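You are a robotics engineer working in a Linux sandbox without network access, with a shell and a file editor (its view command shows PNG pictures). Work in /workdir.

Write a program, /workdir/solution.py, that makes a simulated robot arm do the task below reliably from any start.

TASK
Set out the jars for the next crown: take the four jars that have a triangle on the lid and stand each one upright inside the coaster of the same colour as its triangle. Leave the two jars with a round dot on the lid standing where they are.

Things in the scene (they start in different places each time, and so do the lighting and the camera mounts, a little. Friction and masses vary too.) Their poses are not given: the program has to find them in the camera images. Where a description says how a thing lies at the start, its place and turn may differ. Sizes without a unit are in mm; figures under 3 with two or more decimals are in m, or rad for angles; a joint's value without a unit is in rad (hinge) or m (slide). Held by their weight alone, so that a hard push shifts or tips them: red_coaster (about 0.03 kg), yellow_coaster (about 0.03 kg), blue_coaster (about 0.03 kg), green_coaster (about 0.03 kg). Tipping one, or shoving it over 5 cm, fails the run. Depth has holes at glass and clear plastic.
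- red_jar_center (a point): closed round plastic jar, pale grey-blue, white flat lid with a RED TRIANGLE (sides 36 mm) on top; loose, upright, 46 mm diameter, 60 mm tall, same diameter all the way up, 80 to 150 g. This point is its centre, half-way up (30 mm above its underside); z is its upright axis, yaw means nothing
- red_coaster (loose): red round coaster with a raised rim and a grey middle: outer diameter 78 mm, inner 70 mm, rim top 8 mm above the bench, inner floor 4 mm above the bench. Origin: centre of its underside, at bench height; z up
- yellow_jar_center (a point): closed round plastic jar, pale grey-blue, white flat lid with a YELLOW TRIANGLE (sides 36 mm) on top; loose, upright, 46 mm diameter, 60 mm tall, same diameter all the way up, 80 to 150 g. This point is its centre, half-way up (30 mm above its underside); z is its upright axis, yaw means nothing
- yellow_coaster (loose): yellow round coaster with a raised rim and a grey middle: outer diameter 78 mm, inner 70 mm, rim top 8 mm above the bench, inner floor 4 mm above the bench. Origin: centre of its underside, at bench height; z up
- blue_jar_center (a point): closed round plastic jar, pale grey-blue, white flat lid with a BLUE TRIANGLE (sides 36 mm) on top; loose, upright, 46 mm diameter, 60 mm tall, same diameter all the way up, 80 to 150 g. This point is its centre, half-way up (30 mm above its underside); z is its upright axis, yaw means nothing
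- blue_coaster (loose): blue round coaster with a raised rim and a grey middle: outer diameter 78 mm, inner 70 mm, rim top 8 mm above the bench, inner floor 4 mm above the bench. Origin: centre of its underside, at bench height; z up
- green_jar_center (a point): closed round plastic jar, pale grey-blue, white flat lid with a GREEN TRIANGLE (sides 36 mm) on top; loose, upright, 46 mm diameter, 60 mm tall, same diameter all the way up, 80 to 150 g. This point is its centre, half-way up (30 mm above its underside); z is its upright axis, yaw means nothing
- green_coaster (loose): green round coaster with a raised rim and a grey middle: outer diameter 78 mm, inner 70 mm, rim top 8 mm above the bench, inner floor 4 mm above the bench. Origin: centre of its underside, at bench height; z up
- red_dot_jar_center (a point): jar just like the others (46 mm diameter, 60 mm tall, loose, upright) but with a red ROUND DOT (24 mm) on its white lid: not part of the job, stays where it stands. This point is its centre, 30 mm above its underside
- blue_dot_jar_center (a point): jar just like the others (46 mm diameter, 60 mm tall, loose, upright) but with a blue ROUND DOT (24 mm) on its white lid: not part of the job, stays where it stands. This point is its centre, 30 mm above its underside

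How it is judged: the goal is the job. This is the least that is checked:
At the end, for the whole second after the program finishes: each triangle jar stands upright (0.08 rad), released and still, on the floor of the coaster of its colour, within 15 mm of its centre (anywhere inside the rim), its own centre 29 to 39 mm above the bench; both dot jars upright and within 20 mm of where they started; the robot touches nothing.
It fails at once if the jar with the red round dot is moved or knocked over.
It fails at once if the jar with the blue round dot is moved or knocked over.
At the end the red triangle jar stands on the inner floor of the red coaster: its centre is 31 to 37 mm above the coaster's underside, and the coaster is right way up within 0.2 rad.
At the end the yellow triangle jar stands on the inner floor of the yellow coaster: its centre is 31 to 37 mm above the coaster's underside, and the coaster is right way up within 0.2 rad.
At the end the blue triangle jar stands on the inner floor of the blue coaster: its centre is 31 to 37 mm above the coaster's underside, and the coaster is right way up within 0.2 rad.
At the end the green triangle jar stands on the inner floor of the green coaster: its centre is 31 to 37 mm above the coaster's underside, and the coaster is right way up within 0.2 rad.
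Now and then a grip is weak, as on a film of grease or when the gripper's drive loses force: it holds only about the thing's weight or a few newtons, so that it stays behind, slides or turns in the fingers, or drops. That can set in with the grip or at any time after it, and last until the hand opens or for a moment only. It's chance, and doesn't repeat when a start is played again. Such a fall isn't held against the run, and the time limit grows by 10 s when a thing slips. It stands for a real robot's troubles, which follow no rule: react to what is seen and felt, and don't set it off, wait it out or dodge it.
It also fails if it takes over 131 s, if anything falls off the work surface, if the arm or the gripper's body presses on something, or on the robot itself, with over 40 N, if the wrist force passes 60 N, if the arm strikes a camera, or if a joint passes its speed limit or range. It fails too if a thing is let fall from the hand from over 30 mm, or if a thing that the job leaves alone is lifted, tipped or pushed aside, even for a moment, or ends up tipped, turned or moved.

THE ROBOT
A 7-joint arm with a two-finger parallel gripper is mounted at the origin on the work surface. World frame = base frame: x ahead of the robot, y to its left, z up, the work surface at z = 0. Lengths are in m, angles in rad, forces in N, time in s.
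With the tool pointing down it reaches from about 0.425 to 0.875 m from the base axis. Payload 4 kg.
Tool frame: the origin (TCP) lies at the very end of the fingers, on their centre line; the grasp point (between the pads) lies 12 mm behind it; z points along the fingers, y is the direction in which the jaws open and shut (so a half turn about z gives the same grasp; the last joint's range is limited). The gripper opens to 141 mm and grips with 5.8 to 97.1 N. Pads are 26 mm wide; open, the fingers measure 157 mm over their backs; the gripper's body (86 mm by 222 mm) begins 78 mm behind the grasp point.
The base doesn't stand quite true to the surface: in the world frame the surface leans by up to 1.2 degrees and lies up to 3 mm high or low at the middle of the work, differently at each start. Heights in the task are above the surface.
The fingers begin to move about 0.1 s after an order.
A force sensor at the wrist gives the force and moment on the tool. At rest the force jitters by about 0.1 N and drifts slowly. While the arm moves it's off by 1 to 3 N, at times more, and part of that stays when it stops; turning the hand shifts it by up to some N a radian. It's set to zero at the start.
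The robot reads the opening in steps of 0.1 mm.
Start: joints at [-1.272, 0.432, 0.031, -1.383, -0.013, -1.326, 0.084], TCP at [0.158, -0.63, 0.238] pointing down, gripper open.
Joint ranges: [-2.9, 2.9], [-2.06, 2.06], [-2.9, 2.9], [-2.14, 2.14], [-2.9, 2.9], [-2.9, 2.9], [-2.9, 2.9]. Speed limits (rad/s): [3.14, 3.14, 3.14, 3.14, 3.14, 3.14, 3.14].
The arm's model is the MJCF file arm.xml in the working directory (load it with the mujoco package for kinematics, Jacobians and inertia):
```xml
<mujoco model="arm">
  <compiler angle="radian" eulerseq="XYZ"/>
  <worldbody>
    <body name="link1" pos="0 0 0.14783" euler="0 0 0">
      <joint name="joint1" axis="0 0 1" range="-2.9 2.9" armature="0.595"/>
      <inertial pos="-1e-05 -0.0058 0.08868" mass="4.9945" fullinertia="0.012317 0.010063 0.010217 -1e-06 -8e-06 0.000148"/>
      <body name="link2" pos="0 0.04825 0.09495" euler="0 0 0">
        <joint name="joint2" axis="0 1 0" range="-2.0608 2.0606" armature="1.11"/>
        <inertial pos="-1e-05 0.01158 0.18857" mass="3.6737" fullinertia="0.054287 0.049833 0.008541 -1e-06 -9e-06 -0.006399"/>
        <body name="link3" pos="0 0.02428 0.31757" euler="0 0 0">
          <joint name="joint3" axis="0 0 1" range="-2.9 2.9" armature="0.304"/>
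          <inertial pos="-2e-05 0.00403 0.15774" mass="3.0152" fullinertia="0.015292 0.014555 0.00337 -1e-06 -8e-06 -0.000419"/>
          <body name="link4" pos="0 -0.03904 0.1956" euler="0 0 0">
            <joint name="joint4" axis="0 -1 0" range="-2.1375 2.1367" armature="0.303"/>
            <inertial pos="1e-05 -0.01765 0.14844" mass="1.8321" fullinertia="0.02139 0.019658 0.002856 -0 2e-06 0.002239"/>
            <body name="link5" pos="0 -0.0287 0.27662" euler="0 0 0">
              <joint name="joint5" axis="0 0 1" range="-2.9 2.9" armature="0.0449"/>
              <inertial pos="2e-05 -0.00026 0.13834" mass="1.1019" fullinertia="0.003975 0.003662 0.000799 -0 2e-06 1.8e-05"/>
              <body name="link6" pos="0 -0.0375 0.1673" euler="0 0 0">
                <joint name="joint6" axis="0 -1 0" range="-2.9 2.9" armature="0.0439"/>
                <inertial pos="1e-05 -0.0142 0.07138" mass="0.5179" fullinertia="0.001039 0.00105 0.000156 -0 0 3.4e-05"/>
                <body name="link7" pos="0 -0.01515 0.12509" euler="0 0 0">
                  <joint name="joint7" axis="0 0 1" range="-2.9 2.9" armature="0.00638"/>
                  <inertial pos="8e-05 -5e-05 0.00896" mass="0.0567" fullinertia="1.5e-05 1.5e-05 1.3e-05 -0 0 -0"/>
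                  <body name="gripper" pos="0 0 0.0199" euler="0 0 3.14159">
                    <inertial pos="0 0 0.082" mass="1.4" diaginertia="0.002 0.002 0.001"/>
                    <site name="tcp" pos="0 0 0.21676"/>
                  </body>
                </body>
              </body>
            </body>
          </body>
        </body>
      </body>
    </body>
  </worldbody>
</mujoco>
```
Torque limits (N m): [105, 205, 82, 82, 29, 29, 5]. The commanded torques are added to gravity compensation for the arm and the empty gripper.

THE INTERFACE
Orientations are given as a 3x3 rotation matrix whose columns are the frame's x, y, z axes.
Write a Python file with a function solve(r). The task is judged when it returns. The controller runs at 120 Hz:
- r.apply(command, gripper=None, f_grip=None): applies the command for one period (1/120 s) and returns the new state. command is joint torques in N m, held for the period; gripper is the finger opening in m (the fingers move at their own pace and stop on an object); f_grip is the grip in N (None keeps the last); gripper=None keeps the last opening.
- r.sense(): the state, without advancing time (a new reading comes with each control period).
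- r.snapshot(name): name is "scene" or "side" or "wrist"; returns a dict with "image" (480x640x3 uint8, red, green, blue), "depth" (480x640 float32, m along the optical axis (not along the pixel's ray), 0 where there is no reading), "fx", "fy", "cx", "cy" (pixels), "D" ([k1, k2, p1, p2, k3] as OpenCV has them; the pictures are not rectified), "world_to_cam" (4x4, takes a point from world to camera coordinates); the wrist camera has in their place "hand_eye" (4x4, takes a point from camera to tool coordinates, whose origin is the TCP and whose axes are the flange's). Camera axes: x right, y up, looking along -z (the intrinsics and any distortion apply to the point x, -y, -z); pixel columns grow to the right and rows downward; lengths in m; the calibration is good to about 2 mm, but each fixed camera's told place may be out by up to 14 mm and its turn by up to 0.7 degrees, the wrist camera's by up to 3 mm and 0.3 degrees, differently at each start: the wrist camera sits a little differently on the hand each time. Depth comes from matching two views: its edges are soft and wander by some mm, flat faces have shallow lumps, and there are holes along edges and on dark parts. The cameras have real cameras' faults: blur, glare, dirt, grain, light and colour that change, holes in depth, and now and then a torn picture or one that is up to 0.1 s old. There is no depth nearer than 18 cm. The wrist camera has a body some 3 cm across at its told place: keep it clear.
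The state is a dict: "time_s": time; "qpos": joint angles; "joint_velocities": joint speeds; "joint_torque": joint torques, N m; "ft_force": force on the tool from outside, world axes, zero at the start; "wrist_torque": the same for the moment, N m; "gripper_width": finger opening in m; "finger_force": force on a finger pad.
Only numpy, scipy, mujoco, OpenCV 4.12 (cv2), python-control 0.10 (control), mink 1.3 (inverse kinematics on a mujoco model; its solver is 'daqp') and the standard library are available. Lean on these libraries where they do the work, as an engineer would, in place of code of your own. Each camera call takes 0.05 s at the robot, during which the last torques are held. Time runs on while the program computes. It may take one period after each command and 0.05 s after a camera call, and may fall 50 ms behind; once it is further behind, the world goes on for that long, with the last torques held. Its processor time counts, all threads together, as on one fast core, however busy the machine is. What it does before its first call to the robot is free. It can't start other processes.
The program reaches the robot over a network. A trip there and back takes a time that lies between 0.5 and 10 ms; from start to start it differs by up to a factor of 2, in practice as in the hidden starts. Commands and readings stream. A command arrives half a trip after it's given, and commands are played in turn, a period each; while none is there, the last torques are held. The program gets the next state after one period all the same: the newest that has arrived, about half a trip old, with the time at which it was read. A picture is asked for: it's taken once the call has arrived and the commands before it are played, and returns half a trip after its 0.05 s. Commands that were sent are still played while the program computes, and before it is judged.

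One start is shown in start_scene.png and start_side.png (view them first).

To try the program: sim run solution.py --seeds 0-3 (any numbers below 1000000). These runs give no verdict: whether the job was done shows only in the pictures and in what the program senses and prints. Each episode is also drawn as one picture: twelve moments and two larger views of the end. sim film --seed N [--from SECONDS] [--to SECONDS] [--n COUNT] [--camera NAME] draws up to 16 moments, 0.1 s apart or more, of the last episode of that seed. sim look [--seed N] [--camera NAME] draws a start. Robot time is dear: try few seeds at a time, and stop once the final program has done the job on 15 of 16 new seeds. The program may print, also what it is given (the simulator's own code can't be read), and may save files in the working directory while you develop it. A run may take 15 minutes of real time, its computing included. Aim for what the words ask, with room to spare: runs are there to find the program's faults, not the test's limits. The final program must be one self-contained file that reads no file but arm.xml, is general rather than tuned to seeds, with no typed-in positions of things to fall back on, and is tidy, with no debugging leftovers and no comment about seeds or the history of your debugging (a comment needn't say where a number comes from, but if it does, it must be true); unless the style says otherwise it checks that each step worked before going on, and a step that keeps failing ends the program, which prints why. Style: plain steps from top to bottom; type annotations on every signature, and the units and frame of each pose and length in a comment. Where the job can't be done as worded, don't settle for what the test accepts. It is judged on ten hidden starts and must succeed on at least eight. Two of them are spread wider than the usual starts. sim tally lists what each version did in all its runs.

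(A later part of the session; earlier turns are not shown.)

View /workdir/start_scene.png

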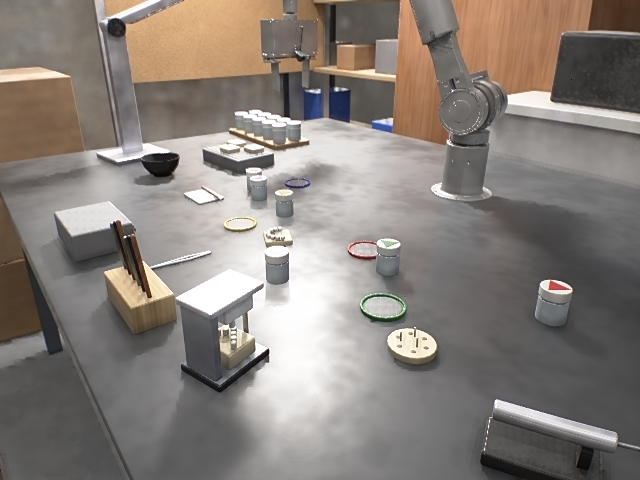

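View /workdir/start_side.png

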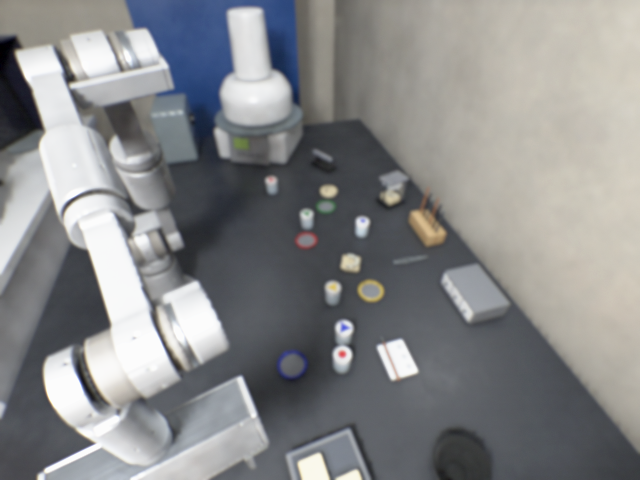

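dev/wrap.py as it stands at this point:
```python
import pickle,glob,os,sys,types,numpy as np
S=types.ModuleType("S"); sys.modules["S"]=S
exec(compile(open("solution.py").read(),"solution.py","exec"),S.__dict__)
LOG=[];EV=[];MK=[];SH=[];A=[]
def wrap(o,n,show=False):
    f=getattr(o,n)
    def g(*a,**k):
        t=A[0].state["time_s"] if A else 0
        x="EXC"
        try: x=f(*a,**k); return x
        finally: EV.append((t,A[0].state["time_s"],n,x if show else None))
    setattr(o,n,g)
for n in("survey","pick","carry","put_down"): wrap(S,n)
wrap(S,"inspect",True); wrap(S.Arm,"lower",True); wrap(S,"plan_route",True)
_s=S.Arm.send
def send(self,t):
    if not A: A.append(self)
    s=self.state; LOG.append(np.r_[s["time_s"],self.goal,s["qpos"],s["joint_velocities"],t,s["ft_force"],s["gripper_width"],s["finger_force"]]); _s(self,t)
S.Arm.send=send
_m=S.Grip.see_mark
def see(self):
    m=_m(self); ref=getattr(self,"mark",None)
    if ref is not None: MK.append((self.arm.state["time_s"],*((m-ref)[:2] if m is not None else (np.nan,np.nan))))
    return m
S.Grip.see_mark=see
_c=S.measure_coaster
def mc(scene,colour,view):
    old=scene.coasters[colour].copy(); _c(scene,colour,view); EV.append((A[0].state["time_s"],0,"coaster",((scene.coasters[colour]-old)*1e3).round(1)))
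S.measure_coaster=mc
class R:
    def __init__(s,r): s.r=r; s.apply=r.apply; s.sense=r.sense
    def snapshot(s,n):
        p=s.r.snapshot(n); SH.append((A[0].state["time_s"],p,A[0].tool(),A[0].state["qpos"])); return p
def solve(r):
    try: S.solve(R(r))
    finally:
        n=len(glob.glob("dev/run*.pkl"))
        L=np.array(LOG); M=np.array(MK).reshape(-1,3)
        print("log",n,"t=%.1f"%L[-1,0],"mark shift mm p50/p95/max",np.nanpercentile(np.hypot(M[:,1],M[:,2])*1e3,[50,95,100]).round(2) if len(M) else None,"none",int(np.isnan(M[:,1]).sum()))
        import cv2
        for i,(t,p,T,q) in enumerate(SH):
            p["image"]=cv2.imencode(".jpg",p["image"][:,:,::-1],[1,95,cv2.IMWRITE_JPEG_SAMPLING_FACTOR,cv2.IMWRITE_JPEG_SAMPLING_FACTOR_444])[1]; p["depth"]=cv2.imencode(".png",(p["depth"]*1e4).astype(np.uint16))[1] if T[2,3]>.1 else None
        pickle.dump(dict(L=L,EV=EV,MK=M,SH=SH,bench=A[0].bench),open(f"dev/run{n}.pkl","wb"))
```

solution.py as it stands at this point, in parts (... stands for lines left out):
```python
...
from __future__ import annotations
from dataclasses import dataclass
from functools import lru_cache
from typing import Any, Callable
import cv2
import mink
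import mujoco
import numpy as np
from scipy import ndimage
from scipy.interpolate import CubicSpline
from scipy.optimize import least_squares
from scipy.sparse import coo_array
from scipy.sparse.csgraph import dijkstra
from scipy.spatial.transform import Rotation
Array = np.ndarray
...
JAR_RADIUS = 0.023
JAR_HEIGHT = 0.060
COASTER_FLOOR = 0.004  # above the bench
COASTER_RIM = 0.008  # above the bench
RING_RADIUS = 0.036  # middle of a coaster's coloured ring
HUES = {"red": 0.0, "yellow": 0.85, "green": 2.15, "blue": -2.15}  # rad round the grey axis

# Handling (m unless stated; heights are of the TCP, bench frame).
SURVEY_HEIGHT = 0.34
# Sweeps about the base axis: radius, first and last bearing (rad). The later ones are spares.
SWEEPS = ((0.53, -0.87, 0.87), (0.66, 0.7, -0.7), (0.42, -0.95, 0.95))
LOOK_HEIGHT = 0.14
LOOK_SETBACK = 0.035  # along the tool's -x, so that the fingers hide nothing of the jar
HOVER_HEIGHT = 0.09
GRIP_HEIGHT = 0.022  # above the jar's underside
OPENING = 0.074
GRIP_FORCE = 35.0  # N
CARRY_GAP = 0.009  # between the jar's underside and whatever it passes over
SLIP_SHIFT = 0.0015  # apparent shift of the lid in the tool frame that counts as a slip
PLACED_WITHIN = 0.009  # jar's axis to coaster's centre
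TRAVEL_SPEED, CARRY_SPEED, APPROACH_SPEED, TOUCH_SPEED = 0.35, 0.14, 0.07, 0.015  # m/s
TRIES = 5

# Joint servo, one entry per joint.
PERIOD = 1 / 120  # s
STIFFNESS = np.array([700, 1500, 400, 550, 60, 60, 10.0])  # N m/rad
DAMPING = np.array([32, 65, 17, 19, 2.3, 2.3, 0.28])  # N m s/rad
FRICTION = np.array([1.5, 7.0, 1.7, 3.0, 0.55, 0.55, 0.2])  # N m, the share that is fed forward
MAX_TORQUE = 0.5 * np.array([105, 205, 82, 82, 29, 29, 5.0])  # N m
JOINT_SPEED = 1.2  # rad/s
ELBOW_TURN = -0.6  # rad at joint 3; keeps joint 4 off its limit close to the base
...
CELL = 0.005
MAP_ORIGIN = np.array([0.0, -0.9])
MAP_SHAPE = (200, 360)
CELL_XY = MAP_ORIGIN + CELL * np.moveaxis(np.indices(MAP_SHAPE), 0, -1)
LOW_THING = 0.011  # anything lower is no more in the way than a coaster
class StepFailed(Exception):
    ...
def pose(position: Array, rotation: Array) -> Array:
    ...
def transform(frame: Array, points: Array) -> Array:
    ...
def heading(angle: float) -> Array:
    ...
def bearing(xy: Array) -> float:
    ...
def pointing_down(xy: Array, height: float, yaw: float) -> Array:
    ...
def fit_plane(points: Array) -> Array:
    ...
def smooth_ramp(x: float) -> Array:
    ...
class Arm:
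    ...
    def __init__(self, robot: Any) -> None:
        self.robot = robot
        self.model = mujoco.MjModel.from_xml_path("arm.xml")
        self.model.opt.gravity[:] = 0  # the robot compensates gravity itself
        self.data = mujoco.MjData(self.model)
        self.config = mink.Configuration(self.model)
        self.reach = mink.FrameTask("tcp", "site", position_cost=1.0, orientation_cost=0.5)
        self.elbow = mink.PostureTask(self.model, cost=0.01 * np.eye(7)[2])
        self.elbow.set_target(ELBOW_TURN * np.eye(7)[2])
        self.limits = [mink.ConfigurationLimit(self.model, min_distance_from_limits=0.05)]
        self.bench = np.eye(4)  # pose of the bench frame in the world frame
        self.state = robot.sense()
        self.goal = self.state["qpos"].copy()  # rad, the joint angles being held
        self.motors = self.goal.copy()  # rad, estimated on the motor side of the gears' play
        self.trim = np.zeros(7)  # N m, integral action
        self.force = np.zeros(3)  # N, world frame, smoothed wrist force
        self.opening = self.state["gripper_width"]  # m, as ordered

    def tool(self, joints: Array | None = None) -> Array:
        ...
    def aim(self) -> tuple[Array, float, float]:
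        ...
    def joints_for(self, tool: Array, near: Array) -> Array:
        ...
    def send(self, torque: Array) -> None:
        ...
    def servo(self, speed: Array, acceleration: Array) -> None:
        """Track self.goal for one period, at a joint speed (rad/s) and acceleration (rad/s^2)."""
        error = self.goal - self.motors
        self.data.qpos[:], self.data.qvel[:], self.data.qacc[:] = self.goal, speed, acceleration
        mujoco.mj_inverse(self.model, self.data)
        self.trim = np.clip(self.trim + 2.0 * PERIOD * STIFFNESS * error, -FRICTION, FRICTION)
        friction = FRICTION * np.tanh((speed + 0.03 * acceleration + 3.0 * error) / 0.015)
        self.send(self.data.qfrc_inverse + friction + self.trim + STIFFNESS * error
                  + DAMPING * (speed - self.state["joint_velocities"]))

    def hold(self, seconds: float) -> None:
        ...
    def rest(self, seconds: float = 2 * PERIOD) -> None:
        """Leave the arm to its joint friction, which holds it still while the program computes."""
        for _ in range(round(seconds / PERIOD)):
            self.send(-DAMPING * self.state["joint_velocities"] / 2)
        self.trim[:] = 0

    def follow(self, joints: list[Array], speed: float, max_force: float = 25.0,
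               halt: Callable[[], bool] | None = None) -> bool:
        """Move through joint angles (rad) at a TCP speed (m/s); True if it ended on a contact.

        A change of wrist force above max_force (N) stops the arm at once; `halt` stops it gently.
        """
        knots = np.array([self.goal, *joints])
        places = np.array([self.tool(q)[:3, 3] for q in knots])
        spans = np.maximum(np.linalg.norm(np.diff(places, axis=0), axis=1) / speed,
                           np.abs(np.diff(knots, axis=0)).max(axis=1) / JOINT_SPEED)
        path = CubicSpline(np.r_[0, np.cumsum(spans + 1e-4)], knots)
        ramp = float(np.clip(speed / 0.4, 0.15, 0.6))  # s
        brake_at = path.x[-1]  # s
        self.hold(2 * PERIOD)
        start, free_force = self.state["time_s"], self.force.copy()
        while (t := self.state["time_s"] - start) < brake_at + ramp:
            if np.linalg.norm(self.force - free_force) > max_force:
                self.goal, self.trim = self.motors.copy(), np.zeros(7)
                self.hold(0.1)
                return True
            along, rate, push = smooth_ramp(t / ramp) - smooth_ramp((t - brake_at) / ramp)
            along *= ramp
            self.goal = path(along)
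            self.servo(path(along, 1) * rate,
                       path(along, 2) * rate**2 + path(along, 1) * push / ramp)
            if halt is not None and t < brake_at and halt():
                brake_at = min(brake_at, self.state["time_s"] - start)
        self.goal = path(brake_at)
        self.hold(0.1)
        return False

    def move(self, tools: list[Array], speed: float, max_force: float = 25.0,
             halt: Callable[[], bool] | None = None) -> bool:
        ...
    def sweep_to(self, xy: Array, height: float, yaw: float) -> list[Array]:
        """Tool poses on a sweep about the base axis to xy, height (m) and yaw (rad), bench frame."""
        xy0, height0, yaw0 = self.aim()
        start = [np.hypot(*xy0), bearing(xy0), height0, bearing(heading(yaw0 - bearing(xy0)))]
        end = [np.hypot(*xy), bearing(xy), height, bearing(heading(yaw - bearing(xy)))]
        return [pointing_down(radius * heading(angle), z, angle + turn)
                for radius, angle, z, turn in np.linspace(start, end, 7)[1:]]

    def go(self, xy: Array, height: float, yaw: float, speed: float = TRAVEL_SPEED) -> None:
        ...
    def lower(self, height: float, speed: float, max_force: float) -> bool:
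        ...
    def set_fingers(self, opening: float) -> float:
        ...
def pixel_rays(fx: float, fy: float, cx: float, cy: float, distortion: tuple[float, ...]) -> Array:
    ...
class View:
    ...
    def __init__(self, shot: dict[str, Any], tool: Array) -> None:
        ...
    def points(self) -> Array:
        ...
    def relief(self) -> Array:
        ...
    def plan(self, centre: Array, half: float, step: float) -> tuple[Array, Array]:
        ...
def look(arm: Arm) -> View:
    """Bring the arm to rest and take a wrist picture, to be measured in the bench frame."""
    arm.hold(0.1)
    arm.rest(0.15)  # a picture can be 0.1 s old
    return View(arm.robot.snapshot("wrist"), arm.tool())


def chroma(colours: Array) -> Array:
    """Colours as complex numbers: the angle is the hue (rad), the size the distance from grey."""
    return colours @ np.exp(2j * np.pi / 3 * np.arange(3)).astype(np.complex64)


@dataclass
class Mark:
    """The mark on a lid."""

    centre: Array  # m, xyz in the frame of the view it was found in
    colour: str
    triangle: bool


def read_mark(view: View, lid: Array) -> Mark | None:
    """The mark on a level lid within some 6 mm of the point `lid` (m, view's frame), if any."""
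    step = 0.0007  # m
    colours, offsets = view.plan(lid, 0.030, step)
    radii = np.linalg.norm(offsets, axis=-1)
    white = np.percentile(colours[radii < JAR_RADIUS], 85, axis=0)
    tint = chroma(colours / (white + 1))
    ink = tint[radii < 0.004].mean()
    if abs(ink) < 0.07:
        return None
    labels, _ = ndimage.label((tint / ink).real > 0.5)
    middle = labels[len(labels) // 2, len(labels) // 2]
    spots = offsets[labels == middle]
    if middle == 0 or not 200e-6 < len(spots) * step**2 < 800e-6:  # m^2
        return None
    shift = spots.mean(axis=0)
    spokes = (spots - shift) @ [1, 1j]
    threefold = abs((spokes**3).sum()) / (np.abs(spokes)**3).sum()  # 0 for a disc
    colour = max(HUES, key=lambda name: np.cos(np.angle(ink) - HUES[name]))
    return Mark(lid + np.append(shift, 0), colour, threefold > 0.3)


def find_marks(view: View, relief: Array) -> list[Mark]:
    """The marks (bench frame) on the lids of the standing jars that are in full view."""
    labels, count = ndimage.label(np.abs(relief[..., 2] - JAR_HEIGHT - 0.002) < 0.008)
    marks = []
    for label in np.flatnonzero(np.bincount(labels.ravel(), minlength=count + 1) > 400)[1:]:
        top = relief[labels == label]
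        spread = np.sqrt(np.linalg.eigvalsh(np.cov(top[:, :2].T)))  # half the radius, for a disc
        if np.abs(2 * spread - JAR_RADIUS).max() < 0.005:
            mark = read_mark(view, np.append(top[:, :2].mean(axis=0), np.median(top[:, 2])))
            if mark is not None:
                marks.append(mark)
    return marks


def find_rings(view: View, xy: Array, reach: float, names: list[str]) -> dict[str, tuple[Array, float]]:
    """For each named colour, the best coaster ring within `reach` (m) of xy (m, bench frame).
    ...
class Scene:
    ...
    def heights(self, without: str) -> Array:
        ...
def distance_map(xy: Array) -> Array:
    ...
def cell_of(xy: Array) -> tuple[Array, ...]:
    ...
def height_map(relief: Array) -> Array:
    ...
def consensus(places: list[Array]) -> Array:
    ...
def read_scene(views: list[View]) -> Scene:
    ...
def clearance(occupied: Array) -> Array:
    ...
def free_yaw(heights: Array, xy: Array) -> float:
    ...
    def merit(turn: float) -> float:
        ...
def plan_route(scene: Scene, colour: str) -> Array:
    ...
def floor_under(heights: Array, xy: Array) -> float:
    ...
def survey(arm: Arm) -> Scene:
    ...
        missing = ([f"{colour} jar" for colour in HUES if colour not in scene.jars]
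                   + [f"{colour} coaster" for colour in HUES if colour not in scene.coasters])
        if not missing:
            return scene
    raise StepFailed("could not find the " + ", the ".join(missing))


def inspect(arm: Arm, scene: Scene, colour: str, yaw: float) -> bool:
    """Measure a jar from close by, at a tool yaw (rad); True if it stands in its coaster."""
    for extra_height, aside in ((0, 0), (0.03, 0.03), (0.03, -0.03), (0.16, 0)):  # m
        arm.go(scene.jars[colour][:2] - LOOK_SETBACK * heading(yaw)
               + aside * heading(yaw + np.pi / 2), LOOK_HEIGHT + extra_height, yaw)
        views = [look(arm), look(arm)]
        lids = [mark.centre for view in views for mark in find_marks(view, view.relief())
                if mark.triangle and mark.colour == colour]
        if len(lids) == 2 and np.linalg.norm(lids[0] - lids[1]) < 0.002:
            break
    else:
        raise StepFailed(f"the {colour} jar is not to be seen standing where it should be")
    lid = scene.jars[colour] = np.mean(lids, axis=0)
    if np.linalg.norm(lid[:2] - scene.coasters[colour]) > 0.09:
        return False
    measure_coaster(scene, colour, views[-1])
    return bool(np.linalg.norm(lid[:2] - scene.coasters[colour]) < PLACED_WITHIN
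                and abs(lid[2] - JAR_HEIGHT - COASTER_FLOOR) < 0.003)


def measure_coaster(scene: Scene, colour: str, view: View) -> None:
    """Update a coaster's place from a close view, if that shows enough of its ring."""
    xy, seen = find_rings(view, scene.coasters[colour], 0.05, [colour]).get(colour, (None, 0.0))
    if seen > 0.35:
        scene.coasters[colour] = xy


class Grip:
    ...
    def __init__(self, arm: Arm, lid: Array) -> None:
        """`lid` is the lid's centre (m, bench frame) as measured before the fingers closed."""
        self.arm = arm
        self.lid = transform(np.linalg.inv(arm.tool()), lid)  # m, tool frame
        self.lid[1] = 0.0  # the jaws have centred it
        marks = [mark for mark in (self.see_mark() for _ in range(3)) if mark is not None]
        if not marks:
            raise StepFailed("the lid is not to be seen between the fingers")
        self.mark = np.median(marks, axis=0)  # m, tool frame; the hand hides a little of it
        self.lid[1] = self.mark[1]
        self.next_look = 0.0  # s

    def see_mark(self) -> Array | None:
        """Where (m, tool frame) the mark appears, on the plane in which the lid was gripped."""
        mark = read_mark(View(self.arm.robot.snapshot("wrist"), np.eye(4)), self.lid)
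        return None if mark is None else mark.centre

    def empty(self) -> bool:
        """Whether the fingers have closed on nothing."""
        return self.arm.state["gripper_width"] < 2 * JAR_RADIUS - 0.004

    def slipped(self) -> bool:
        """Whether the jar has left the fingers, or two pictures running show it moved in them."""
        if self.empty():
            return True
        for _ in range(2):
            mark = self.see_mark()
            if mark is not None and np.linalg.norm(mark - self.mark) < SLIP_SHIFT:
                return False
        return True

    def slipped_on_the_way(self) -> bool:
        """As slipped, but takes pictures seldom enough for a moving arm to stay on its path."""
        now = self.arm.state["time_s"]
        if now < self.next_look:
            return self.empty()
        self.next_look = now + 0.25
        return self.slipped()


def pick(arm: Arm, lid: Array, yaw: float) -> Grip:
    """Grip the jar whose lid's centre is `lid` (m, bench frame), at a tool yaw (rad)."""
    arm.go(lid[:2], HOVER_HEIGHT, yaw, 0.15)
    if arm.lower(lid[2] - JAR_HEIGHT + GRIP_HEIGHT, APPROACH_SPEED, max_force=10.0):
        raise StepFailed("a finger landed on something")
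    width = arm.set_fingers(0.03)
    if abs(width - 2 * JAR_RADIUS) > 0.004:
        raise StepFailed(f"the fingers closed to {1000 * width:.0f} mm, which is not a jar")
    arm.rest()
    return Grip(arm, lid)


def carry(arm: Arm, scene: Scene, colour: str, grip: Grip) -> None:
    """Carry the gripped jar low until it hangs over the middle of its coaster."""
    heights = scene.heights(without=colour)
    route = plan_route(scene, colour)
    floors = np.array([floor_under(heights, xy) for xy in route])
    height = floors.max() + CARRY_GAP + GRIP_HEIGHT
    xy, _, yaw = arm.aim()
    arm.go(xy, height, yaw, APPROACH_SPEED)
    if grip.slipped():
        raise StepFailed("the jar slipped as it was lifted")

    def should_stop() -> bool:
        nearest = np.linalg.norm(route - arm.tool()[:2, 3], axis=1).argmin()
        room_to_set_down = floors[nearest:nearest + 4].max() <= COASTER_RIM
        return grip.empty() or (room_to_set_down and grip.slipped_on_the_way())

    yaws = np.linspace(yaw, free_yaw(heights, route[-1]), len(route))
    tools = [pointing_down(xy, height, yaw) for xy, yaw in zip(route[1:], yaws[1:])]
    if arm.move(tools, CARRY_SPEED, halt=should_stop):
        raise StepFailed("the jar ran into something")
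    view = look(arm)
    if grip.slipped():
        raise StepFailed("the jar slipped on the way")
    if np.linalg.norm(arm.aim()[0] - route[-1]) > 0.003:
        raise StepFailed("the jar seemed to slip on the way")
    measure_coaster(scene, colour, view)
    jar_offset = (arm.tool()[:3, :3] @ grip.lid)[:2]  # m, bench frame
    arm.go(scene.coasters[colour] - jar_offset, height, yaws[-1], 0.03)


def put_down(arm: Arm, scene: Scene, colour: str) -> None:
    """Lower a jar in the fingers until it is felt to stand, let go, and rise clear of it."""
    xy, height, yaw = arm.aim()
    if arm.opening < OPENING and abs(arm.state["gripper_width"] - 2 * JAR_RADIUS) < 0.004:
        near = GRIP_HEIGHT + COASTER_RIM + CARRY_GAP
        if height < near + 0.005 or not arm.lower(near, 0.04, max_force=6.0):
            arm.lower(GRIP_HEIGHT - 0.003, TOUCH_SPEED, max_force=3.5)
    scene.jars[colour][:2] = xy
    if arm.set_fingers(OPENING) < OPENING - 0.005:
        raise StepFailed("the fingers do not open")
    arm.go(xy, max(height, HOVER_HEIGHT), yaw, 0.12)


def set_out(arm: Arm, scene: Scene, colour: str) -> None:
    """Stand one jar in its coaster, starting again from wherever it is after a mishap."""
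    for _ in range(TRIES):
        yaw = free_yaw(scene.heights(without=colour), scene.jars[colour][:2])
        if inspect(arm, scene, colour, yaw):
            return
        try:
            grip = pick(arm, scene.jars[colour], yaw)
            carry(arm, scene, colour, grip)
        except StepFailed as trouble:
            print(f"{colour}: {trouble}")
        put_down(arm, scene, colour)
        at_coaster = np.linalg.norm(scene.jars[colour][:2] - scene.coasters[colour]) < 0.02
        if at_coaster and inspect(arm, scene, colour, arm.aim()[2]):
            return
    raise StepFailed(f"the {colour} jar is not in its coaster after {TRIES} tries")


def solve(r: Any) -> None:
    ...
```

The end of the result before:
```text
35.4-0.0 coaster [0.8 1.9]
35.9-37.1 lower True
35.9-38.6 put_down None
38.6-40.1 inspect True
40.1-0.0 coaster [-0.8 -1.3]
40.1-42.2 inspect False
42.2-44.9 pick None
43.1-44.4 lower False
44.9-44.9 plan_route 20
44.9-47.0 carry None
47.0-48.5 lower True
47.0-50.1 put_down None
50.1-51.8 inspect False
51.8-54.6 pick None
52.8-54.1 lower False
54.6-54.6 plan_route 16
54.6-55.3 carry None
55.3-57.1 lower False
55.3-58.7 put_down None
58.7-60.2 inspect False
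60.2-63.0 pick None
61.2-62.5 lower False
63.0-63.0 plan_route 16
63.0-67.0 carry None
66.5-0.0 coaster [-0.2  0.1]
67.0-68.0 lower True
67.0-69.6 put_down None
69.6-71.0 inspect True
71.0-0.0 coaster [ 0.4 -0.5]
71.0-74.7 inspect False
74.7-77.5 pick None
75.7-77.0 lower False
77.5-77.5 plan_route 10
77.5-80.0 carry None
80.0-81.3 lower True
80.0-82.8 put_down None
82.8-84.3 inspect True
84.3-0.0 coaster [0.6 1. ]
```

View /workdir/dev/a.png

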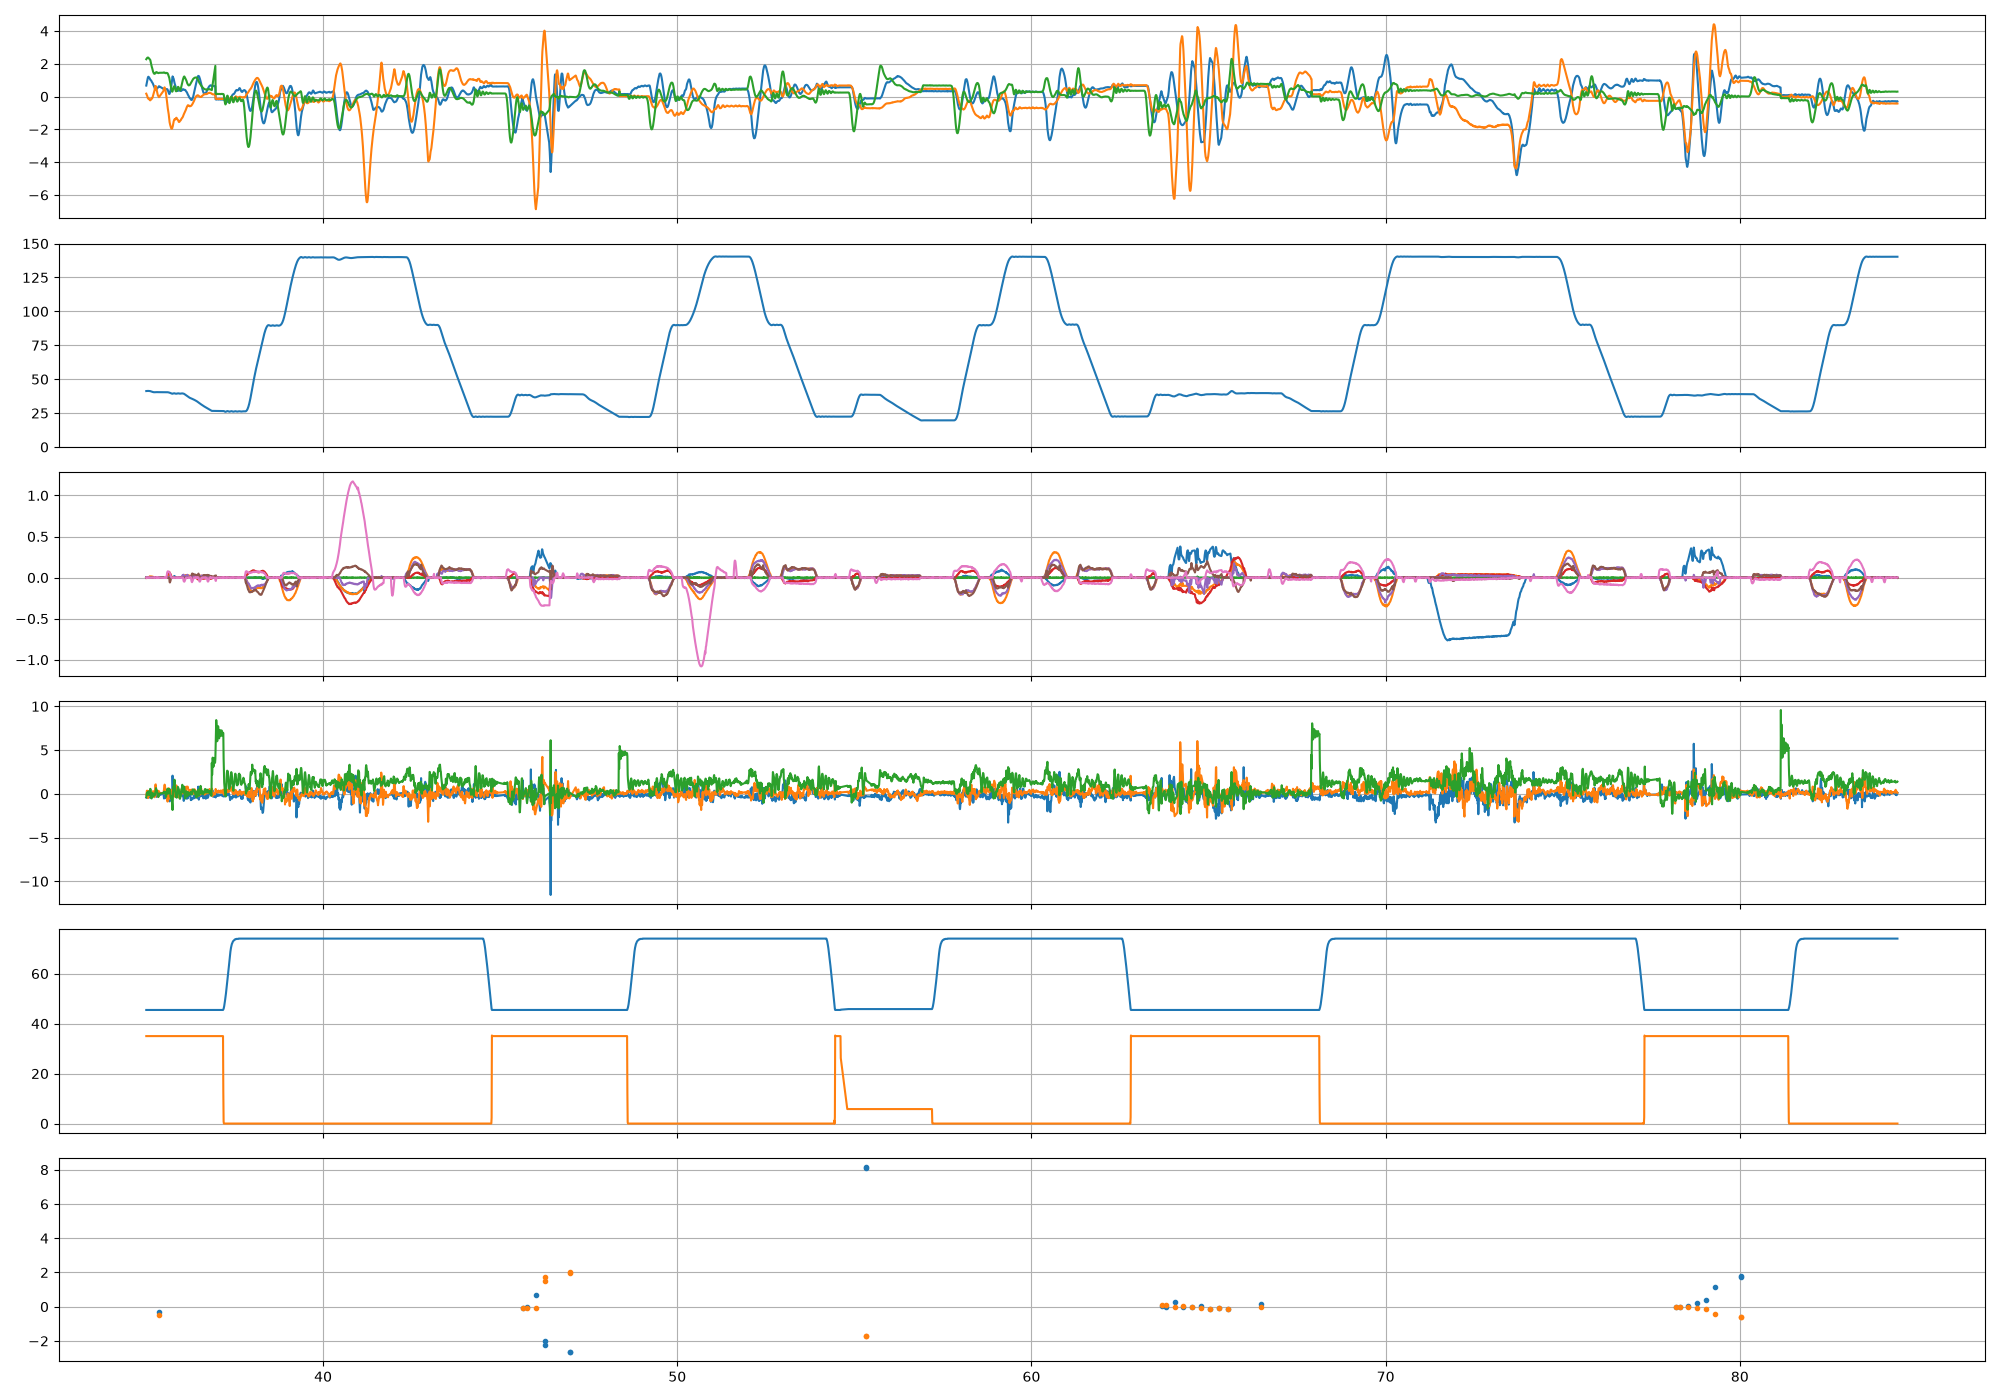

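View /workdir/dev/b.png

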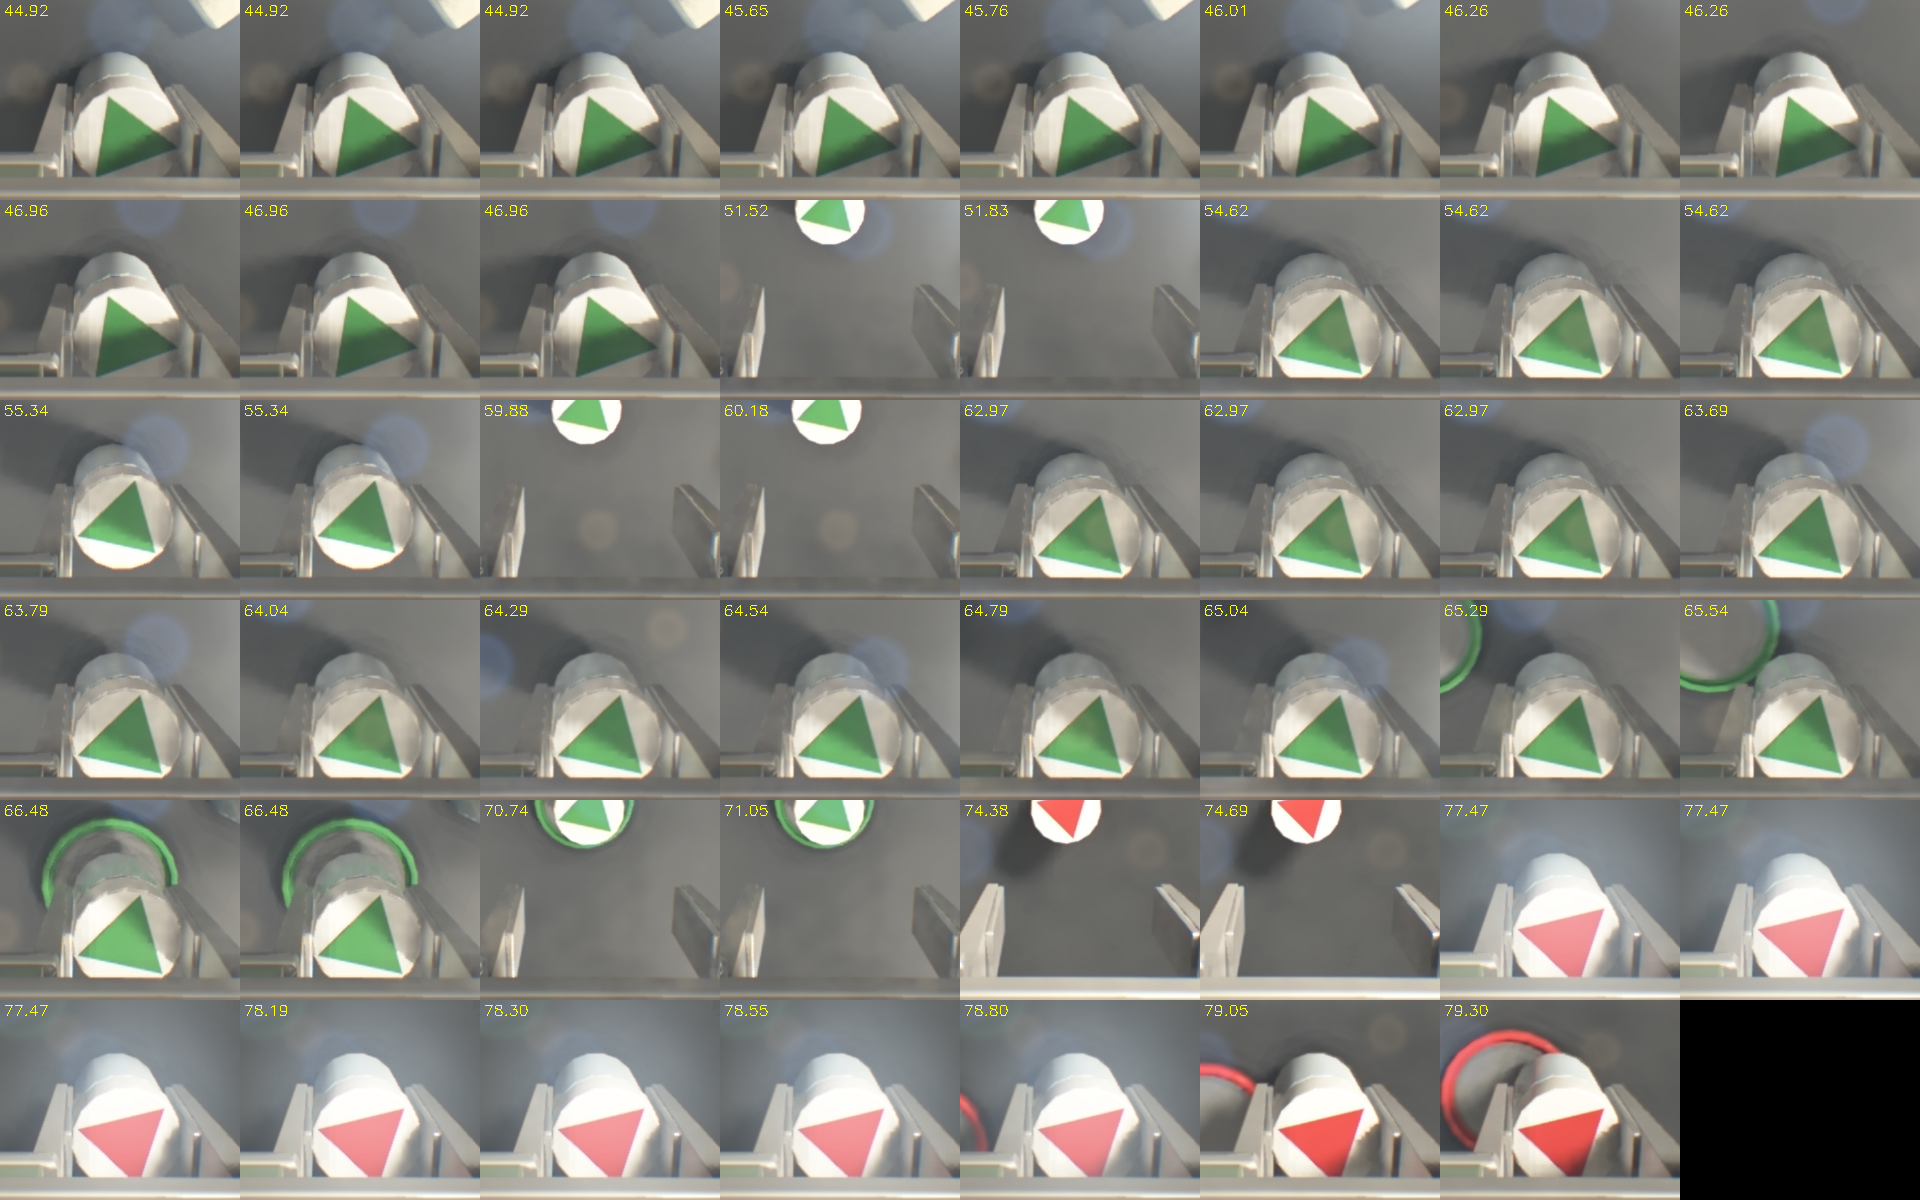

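```bash
cd /workdir && python - <<'E'
s=open("solution.py").read()
def rep(a,b):
    global s
    assert s.count(a)==1,(s.count(a),a)
    s=s.replace(a,b)
rep("SLIP_SHIFT = 0.0015","SLIP_SHIFT = 0.0025")
rep("PLACED_WITHIN = 0.009  # jar's axis to coaster's centre\n","PLACED_WITHIN = 0.009  # jar's axis to coaster's centre\nUPRIGHT_WITHIN = 0.07  # rad\n")
rep("""        self.force = np.zeros(3)""","""        self.open_loop = np.zeros(7)  # N m, the last torques without their feedback
        self.force = np.zeros(3)""")
rep("""        self.send(self.data.qfrc_inverse + friction + self.trim + STIFFNESS * error
                  + DAMPING * (speed - self.state["joint_velocities"]))
""","""        self.open_loop = self.data.qfrc_inverse + FRICTION * np.tanh(speed / 0.015) + self.trim
        self.send(self.data.qfrc_inverse + friction + self.trim + STIFFNESS * error
                  + DAMPING * (speed - self.state["joint_velocities"]))
""")
rep("""        self.trim[:] = 0

""","""        self.trim, self.open_loop = np.zeros(7), np.zeros(7)

    def snapshot(self) -> dict[str, Any]:
        \"\"\"Take a wrist picture. Torques are held meanwhile, so they must carry no feedback.\"\"\"
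        self.send(self.open_loop)
        shot = self.robot.snapshot("wrist")
        self.send(self.open_loop)
        return shot

""")
rep("""            if halt is not None and t < brake_at and halt():
                brake_at = min(brake_at, self.state["time_s"] - start)""","""            if halt is not None and t < brake_at and halt():
                brake_at = min(brake_at, self.state["time_s"] - start)""")
rep('View(arm.robot.snapshot("wrist"), arm.tool())','View(arm.snapshot(), arm.tool())')
rep('self.arm.robot.snapshot("wrist")','self.arm.snapshot()')
# tilt blending
rep("""        return [pointing_down(radius * heading(angle), z, angle + turn)
                for radius, angle, z, turn in np.linspace(start, end, 7)[1:]]
""","""        tools = [pointing_down(radius * heading(angle), z, angle + turn)
                 for radius, angle, z, turn in np.linspace(start, end, 7)]
        lean = Rotation.from_matrix(tools[0][:3, :3].T @ self.tool(self.goal)[:3, :3]).as_rotvec()
        return [tool @ pose(np.zeros(3), Rotation.from_rotvec(left * lean).as_matrix())
                for tool, left in zip(tools, np.linspace(1, 0, 7))][1:]
""")
rep('''"""Tool poses on a sweep about the base axis to xy, height (m) and yaw (rad), bench frame."""''',
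    '''"""Poses sweeping about the base to point down at xy, height (m), yaw (rad); bench frame."""''')
rep("""    tint = chroma(colours / (white + 1))
""","""    balanced = colours / (white + 1)
    tint = chroma(balanced) / (balanced.max(axis=-1) + 0.05)  # the same in light and in shade
""")
rep("""    triangle: bool
""","""    triangle: bool
    axis: Array | None = None  # the lid's unit normal in that frame, where depth gives it
""")
rep("np.abs(relief[..., 2] - JAR_HEIGHT - 0.002) < 0.008)","np.abs(relief[..., 2] - JAR_HEIGHT - 0.008) < 0.014)")
rep("""            if mark is not None:
                marks.append(mark)
""","""            if mark is not None:
                inner = top[np.linalg.norm(top[:, :2] - mark.centre[:2], axis=1) < 0.017]
                if len(inner) > 100:
                    normal = np.linalg.eigh(np.cov(inner.T))[1][:, 0]
                    mark.axis = normal * np.sign(normal[2])
                    marks.append(mark)
""")
a=s.index("def inspect("); b=s.index("def measure_coaster")
s=s[:a]+'''def inspect(arm: Arm, scene: Scene, colour: str, yaw: float) -> Mark:
    """Measure a jar (bench frame) from close by at a tool yaw (rad), and its coaster if near."""
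    for back, aside, height in VANTAGES:
        arm.go(scene.jars[colour][:2] - back * heading(yaw) + aside * heading(yaw + np.pi / 2),
               height, yaw)
        views = [look(arm), look(arm)]
        marks = [mark for view in views for mark in find_marks(view, view.relief())
                 if mark.triangle and mark.colour == colour]
        if len(marks) == 2 and np.linalg.norm(marks[0].centre - marks[1].centre) < 0.002:
            lid = scene.jars[colour] = (marks[0].centre + marks[1].centre) / 2
            if np.linalg.norm(lid[:2] - scene.coasters[colour]) < 0.09:
                measure_coaster(scene, colour, views[1])
            return Mark(lid.copy(), colour, True, (marks[0].axis + marks[1].axis) / 2)
    raise StepFailed(f"the {colour} jar is not to be seen standing; it may have toppled")


def in_coaster(scene: Scene, jar: Mark) -> bool:
    """Whether a measured jar stands upright on the floor of its coaster, clear of the rim."""
    return bool(np.linalg.norm(jar.centre[:2] - scene.coasters[jar.colour]) < PLACED_WITHIN
                and abs(jar.centre[2] - JAR_HEIGHT - COASTER_FLOOR) < 0.003
                and np.hypot(*jar.axis[:2]) < UPRIGHT_WITHIN)


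'''+s[b:]
rep("""LOOK_HEIGHT = 0.14
LOOK_SETBACK = 0.035  # along the tool's -x, so that the fingers hide nothing of the jar
""","""# Where to look at a jar from, until it is seen: back (tool -x), aside, height.
VANTAGES = ((0.035, 0, 0.14), (0.035, 0.05, 0.17), (0.035, -0.05, 0.17), (0.09, 0, 0.3), (-0.04, 0, 0.3))
""")
a=s.index("        self.next_look = 0.0"); b=s.index("def put_down")
s=s[:a]+'''        self.next_look = 0.0  # s
        self.doubts = 0  # pictures in a row that did not show the mark in its place

    def see_mark(self) -> Array | None:
        """Where (m, tool frame) the mark appears, on the plane in which the lid was gripped."""
        mark = read_mark(View(self.arm.snapshot(), np.eye(4)), self.lid)
        return None if mark is None else mark.centre

    def mark_moved(self) -> bool:
        """Whether a new picture fails to show the mark where it was when gripped."""
        mark = self.see_mark()
        return mark is None or bool(np.linalg.norm(mark - self.mark) > SLIP_SHIFT)

    def weak(self) -> bool:
        """Whether the fingers have lost their force or closed on nothing."""
        return self.arm.state["finger_force"] < GRIP_FORCE / 2 or not holds_jar(self.arm)

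    def check(self, when: str) -> None:
        """With the arm at rest, raise unless the jar is held firmly and as it was gripped."""
        if self.mark_moved() and self.mark_moved():
            raise StepFailed(f"the jar slipped {when}")
        if self.weak():
            raise StepFailed(f"the grip went weak {when}")

    def failing(self) -> bool:
        """The check for a moving arm, which has to space its pictures to stay on its path."""
        if self.weak():
            return True
        if self.arm.state["time_s"] >= self.next_look:
            self.doubts = self.doubts + 1 if self.mark_moved() else 0
            self.next_look = self.arm.state["time_s"] + (0.03 if self.doubts else 0.15)
        return self.doubts >= 2


def holds_jar(arm: Arm) -> bool:
    """Whether the fingers stand one jar's width apart."""
    return abs(arm.state["gripper_width"] - 2 * JAR_RADIUS) < 0.004


def pick(arm: Arm, jar: Mark, yaw: float) -> Grip:
    """Grip a measured jar along its axis, at a tool yaw (rad)."""
    axis = jar.axis if np.hypot(*jar.axis[:2]) > UPRIGHT_WITHIN else np.array([0, 0, 1.0])
    lean = Rotation.from_rotvec(np.cross([0, 0, 1], axis)).as_matrix()
    tools = [pose(jar.centre + (height - JAR_HEIGHT) * axis, lean @ pointing_down(jar.centre[:2], 0, yaw)[:3, :3])
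             for height in np.linspace(HOVER_HEIGHT, GRIP_HEIGHT, 5)]
    if np.linalg.norm(arm.tool()[:3, 3] - jar.centre) > 0.1:
        arm.go(jar.centre[:2], VANTAGES[0][2], yaw)
    if arm.move(tools[:1], 0.15) or arm.move(tools[1:], APPROACH_SPEED, max_force=10.0):
        raise StepFailed("a finger landed on something")
    width = arm.set_fingers(0.03)
    if not holds_jar(arm):
        raise StepFailed(f"the fingers closed to {1000 * width:.0f} mm, which is not a jar")
    arm.rest()
    return Grip(arm, jar.centre)


def carry(arm: Arm, scene: Scene, colour: str, grip: Grip) -> None:
    """Carry the gripped jar low until it hangs over the middle of its coaster."""
    heights = scene.heights(without=colour)
    route = plan_route(scene, colour)
    floors = np.array([floor_under(heights, xy) for xy in route])
    height = floors.max() + CARRY_GAP + GRIP_HEIGHT
    xy, _, yaw = arm.aim()
    arm.go(xy, height, yaw, APPROACH_SPEED)
    grip.check("on lifting")

    def should_stop() -> bool:
        nearest = np.linalg.norm(route - arm.tool()[:2, 3], axis=1).argmin()
        room_to_set_down = floors[nearest:nearest + 4].max() <= COASTER_RIM
        return not holds_jar(arm) or (room_to_set_down and grip.failing())

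    yaws = np.linspace(yaw, free_yaw(heights, route[-1]), len(route))
    tools = [pointing_down(xy, height, yaw) for xy, yaw in zip(route[1:], yaws[1:])]
    if arm.move(tools, CARRY_SPEED, halt=should_stop):
        raise StepFailed("the jar ran into something")
    view = look(arm)
    grip.check("on the way")
    if np.linalg.norm(arm.aim()[0] - route[-1]) > 0.003:
        raise StepFailed("the grip faltered on the way")
    measure_coaster(scene, colour, view)
    jar_offset = (arm.tool()[:3, :3] @ grip.lid)[:2]  # m, bench frame
    arm.go(scene.coasters[colour] - jar_offset, height, yaws[-1], 0.03)


'''+s[b:]
rep("""    if arm.opening < OPENING and abs(arm.state["gripper_width"] - 2 * JAR_RADIUS) < 0.004:""","    if holds_jar(arm):")
rep("max_force=3.5","max_force=4.0")
rep("""        if inspect(arm, scene, colour, yaw):
            return
        try:
            grip = pick(arm, scene.jars[colour], yaw)""","""        jar = inspect(arm, scene, colour, yaw)
        if in_coaster(scene, jar):
            return
        try:
            grip = pick(arm, jar, yaw)""")
rep("at_coaster and inspect(arm, scene, colour, arm.aim()[2]):","at_coaster and in_coaster(scene, inspect(arm, scene, colour, arm.aim()[2])):")
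open("solution.py","w").write(s)
E
cat > dev/off2.py <<'E'
import sys,pickle,glob; sys.path.insert(0,".")
from solution import *
np.set_printoptions(precision=1,suppress=True,linewidth=200)
for n in sys.argv[1:]:
    D=pickle.load(open(f"dev/run{n}.pkl","rb")); ref=None; out=[];tl=[];th=[]
    for t,p,T,q in D["SH"]:
        p["image"]=cv2.imdecode(p["image"],1)[:,:,::-1].copy()
        if p["depth"] is None:
            m=read_mark(View(p,np.eye(4)),np.array([0,0,-.038]))
            if m is None: out.append("None"); continue
            if ref is None: ref=m.centre; out.append("|")
            out.append("%.1f"%(np.linalg.norm(m.centre-ref)*1e3))
        else:
            ref=None; p["depth"]=cv2.imdecode(p["depth"],-1).astype(np.float32)/1e4
            v=View(p,T); ms=find_marks(v,v.relief())
            if T[2,3]<.2: tl+=[np.hypot(*m.axis[:2]) for m in ms]
            else: th.append([m.colour[0]+"oT"[int(m.triangle)] for m in ms])
    print(n," ".join(out)); print(np.percentile(tl,[50,90,100])*1e3,th)
E
python dev/off2.py 0 1
```

```text
0 | 0.0 0.0 0.0 0.0 0.0 0.0 0.1 0.0 0.0 | 0.0 0.0 0.0 0.1 0.1 0.1 0.1 0.0 0.1 0.1 0.1 0.2 0.2 0.2 0.1 0.1 0.1 | 0.0 0.0 0.0 0.0 0.0 0.1 0.0 0.0 0.0 0.1 0.2 0.2 0.2 0.2 | 0.0 0.0 0.0 0.0 0.0 0.0 0.1 0.1 0.1 0.1 0.1 0.1 0.1 0.1 0.1 0.1
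[ 6.   9.5 10.8] [['bo'], ['ro', 'bT', 'bo'], ['bT', 'bo', 'gT', 'yT'], ['ro', 'bT', 'yT', 'gT'], ['yT', 'bT', 'rT'], ['yT', 'rT'], ['yT']]
1 | 0.0 0.0 0.0 0.0 0.1 0.0 0.1 0.2 0.3 0.4 0.4 0.4 | 0.0 0.0 0.0 0.0 0.1 0.0 0.1 0.5 0.2 0.1 0.1 0.1 0.1 0.2 0.2 0.2 0.2 0.2 0.2 0.2 0.2 0.2 0.2 | 0.0 0.0 0.1 0.2 0.3 0.1 0.2 0.3 0.5 0.5 0.5 | 0.0 0.1 0.0 8.4 8.3 | 0.0 0.0 0.0 0.1 0.1 0.1 0.1 0.1 0.2 0.0 0.0 0.1 0.2 0.2 | 0.0 0.0 0.0 0.1 0.0 0.0 0.1 0.1 0.4 0.5 0.5 0.5
[ 6.   9.8 11.8] [['rT', 'ro', 'bT'], ['bT', 'ro', 'rT'], ['bT', 'ro', 'gT', 'rT'], ['gT', 'bT', 'ro', 'bo', 'yT'], ['gT', 'bo', 'bT', 'yT'], ['bo', 'gT'], ['bo']]
```

```bash
cd /workdir && sed -i 's/SLIP_SHIFT = 0.0025/SLIP_SHIFT = 0.002/' solution.py && sed -i 's/wrap(S,"inspect",True)/wrap(S,"inspect",True); np.set_printoptions(precision=3,suppress=True)/' dev/wrap.py && cat > dev/fault.py <<'E'
exec(open("dev/wrap.py").read())
F=dict(goal=None,on=False,seen=set(),at=0)
_carry=S.carry
def carry(arm,scene,colour,grip):
    F["goal"]=None
    if colour not in F["seen"]:
        F["at"]=[0.14,0.10,0.075,0.05][len(F["seen"])]; F["seen"].add(colour); F["goal"]=scene.coasters[colour].copy()
    return _carry(arm,scene,colour,grip)
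S.carry=carry
_i=R.__init__
def init(s,r):
    _i(s,r)
    def apply(t,gripper=None,f_grip=None):
        if gripper>0.05: F["on"]=False
        elif F["goal"] is not None and abs(A[0].state["joint_velocities"][:4]).max()>.2 and np.linalg.norm(A[0].tool()[:2,3]-F["goal"])<F["at"] and A[0].tool()[2,3]>.036:
            F["on"]=True; F["goal"]=None; print("inject",A[0].state["time_s"])
        st=r.apply(t,gripper=0.0466 if F["on"] else gripper,f_grip=f_grip)
        if F["on"]: st=dict(st,finger_force=35.)
        return st
    s.apply=apply
R.__init__=init
E
sim run dev/fault.py --seeds 4-5
```

```text
seed 4: ran (104.64 s, 2.15 s of it while the program computed)
  peaks (forces smoothed over 0.04 s; joint_speed as a share of its limit): {'wrist_N': 6.43, 'joint_speed': 0.44}
  printed:
    inject 21.7083
    blue: the jar slipped on the way
    blue: stands in its coaster, 1.2 mm from the centre
    inject 43.4833
    red: the jar slipped on the way
    red: stands in its coaster, 1.6 mm from the centre
    inject 69.4917
    yellow: the jar slipped on the way
    yellow: stands in its coaster, 1.4 mm from the centre
    inject 96.8667
    green: the jar slipped on the way
    green: stands in its coaster, 4.7 mm from the centre
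    log 3 t=102.9 mark shift mm p50/p95/max [0.2  3.14 9.22] none 7
seed 5: ran (91.63 s, 1.63 s of it while the program computed)
  peaks (forces smoothed over 0.04 s; joint_speed as a share of its limit): {'wrist_N': 8.09, 'joint_speed': 0.28}
  printed:
    inject 18.6417
    red: the jar slipped on the way
    red: stands in its coaster, 1.7 mm from the centre
    inject 45.2083
    blue: stands in its coaster, 2.9 mm from the centre
    inject 60.3333
    green: the jar slipped on the way
    green: stands in its coaster, 4.2 mm from the centre
    inject 73.45
    yellow: the jar slipped on the way
    yellow: stands in its coaster, 1.8 mm from the centre
    log 2 t=90.0 mark shift mm p50/p95/max [0.05 2.66 5.54] none 4
seed 4 drawn, picture: /workdir/pics/film_17_4.png
seed 5 drawn, picture: /workdir/pics/film_17_5.png
2 run
```

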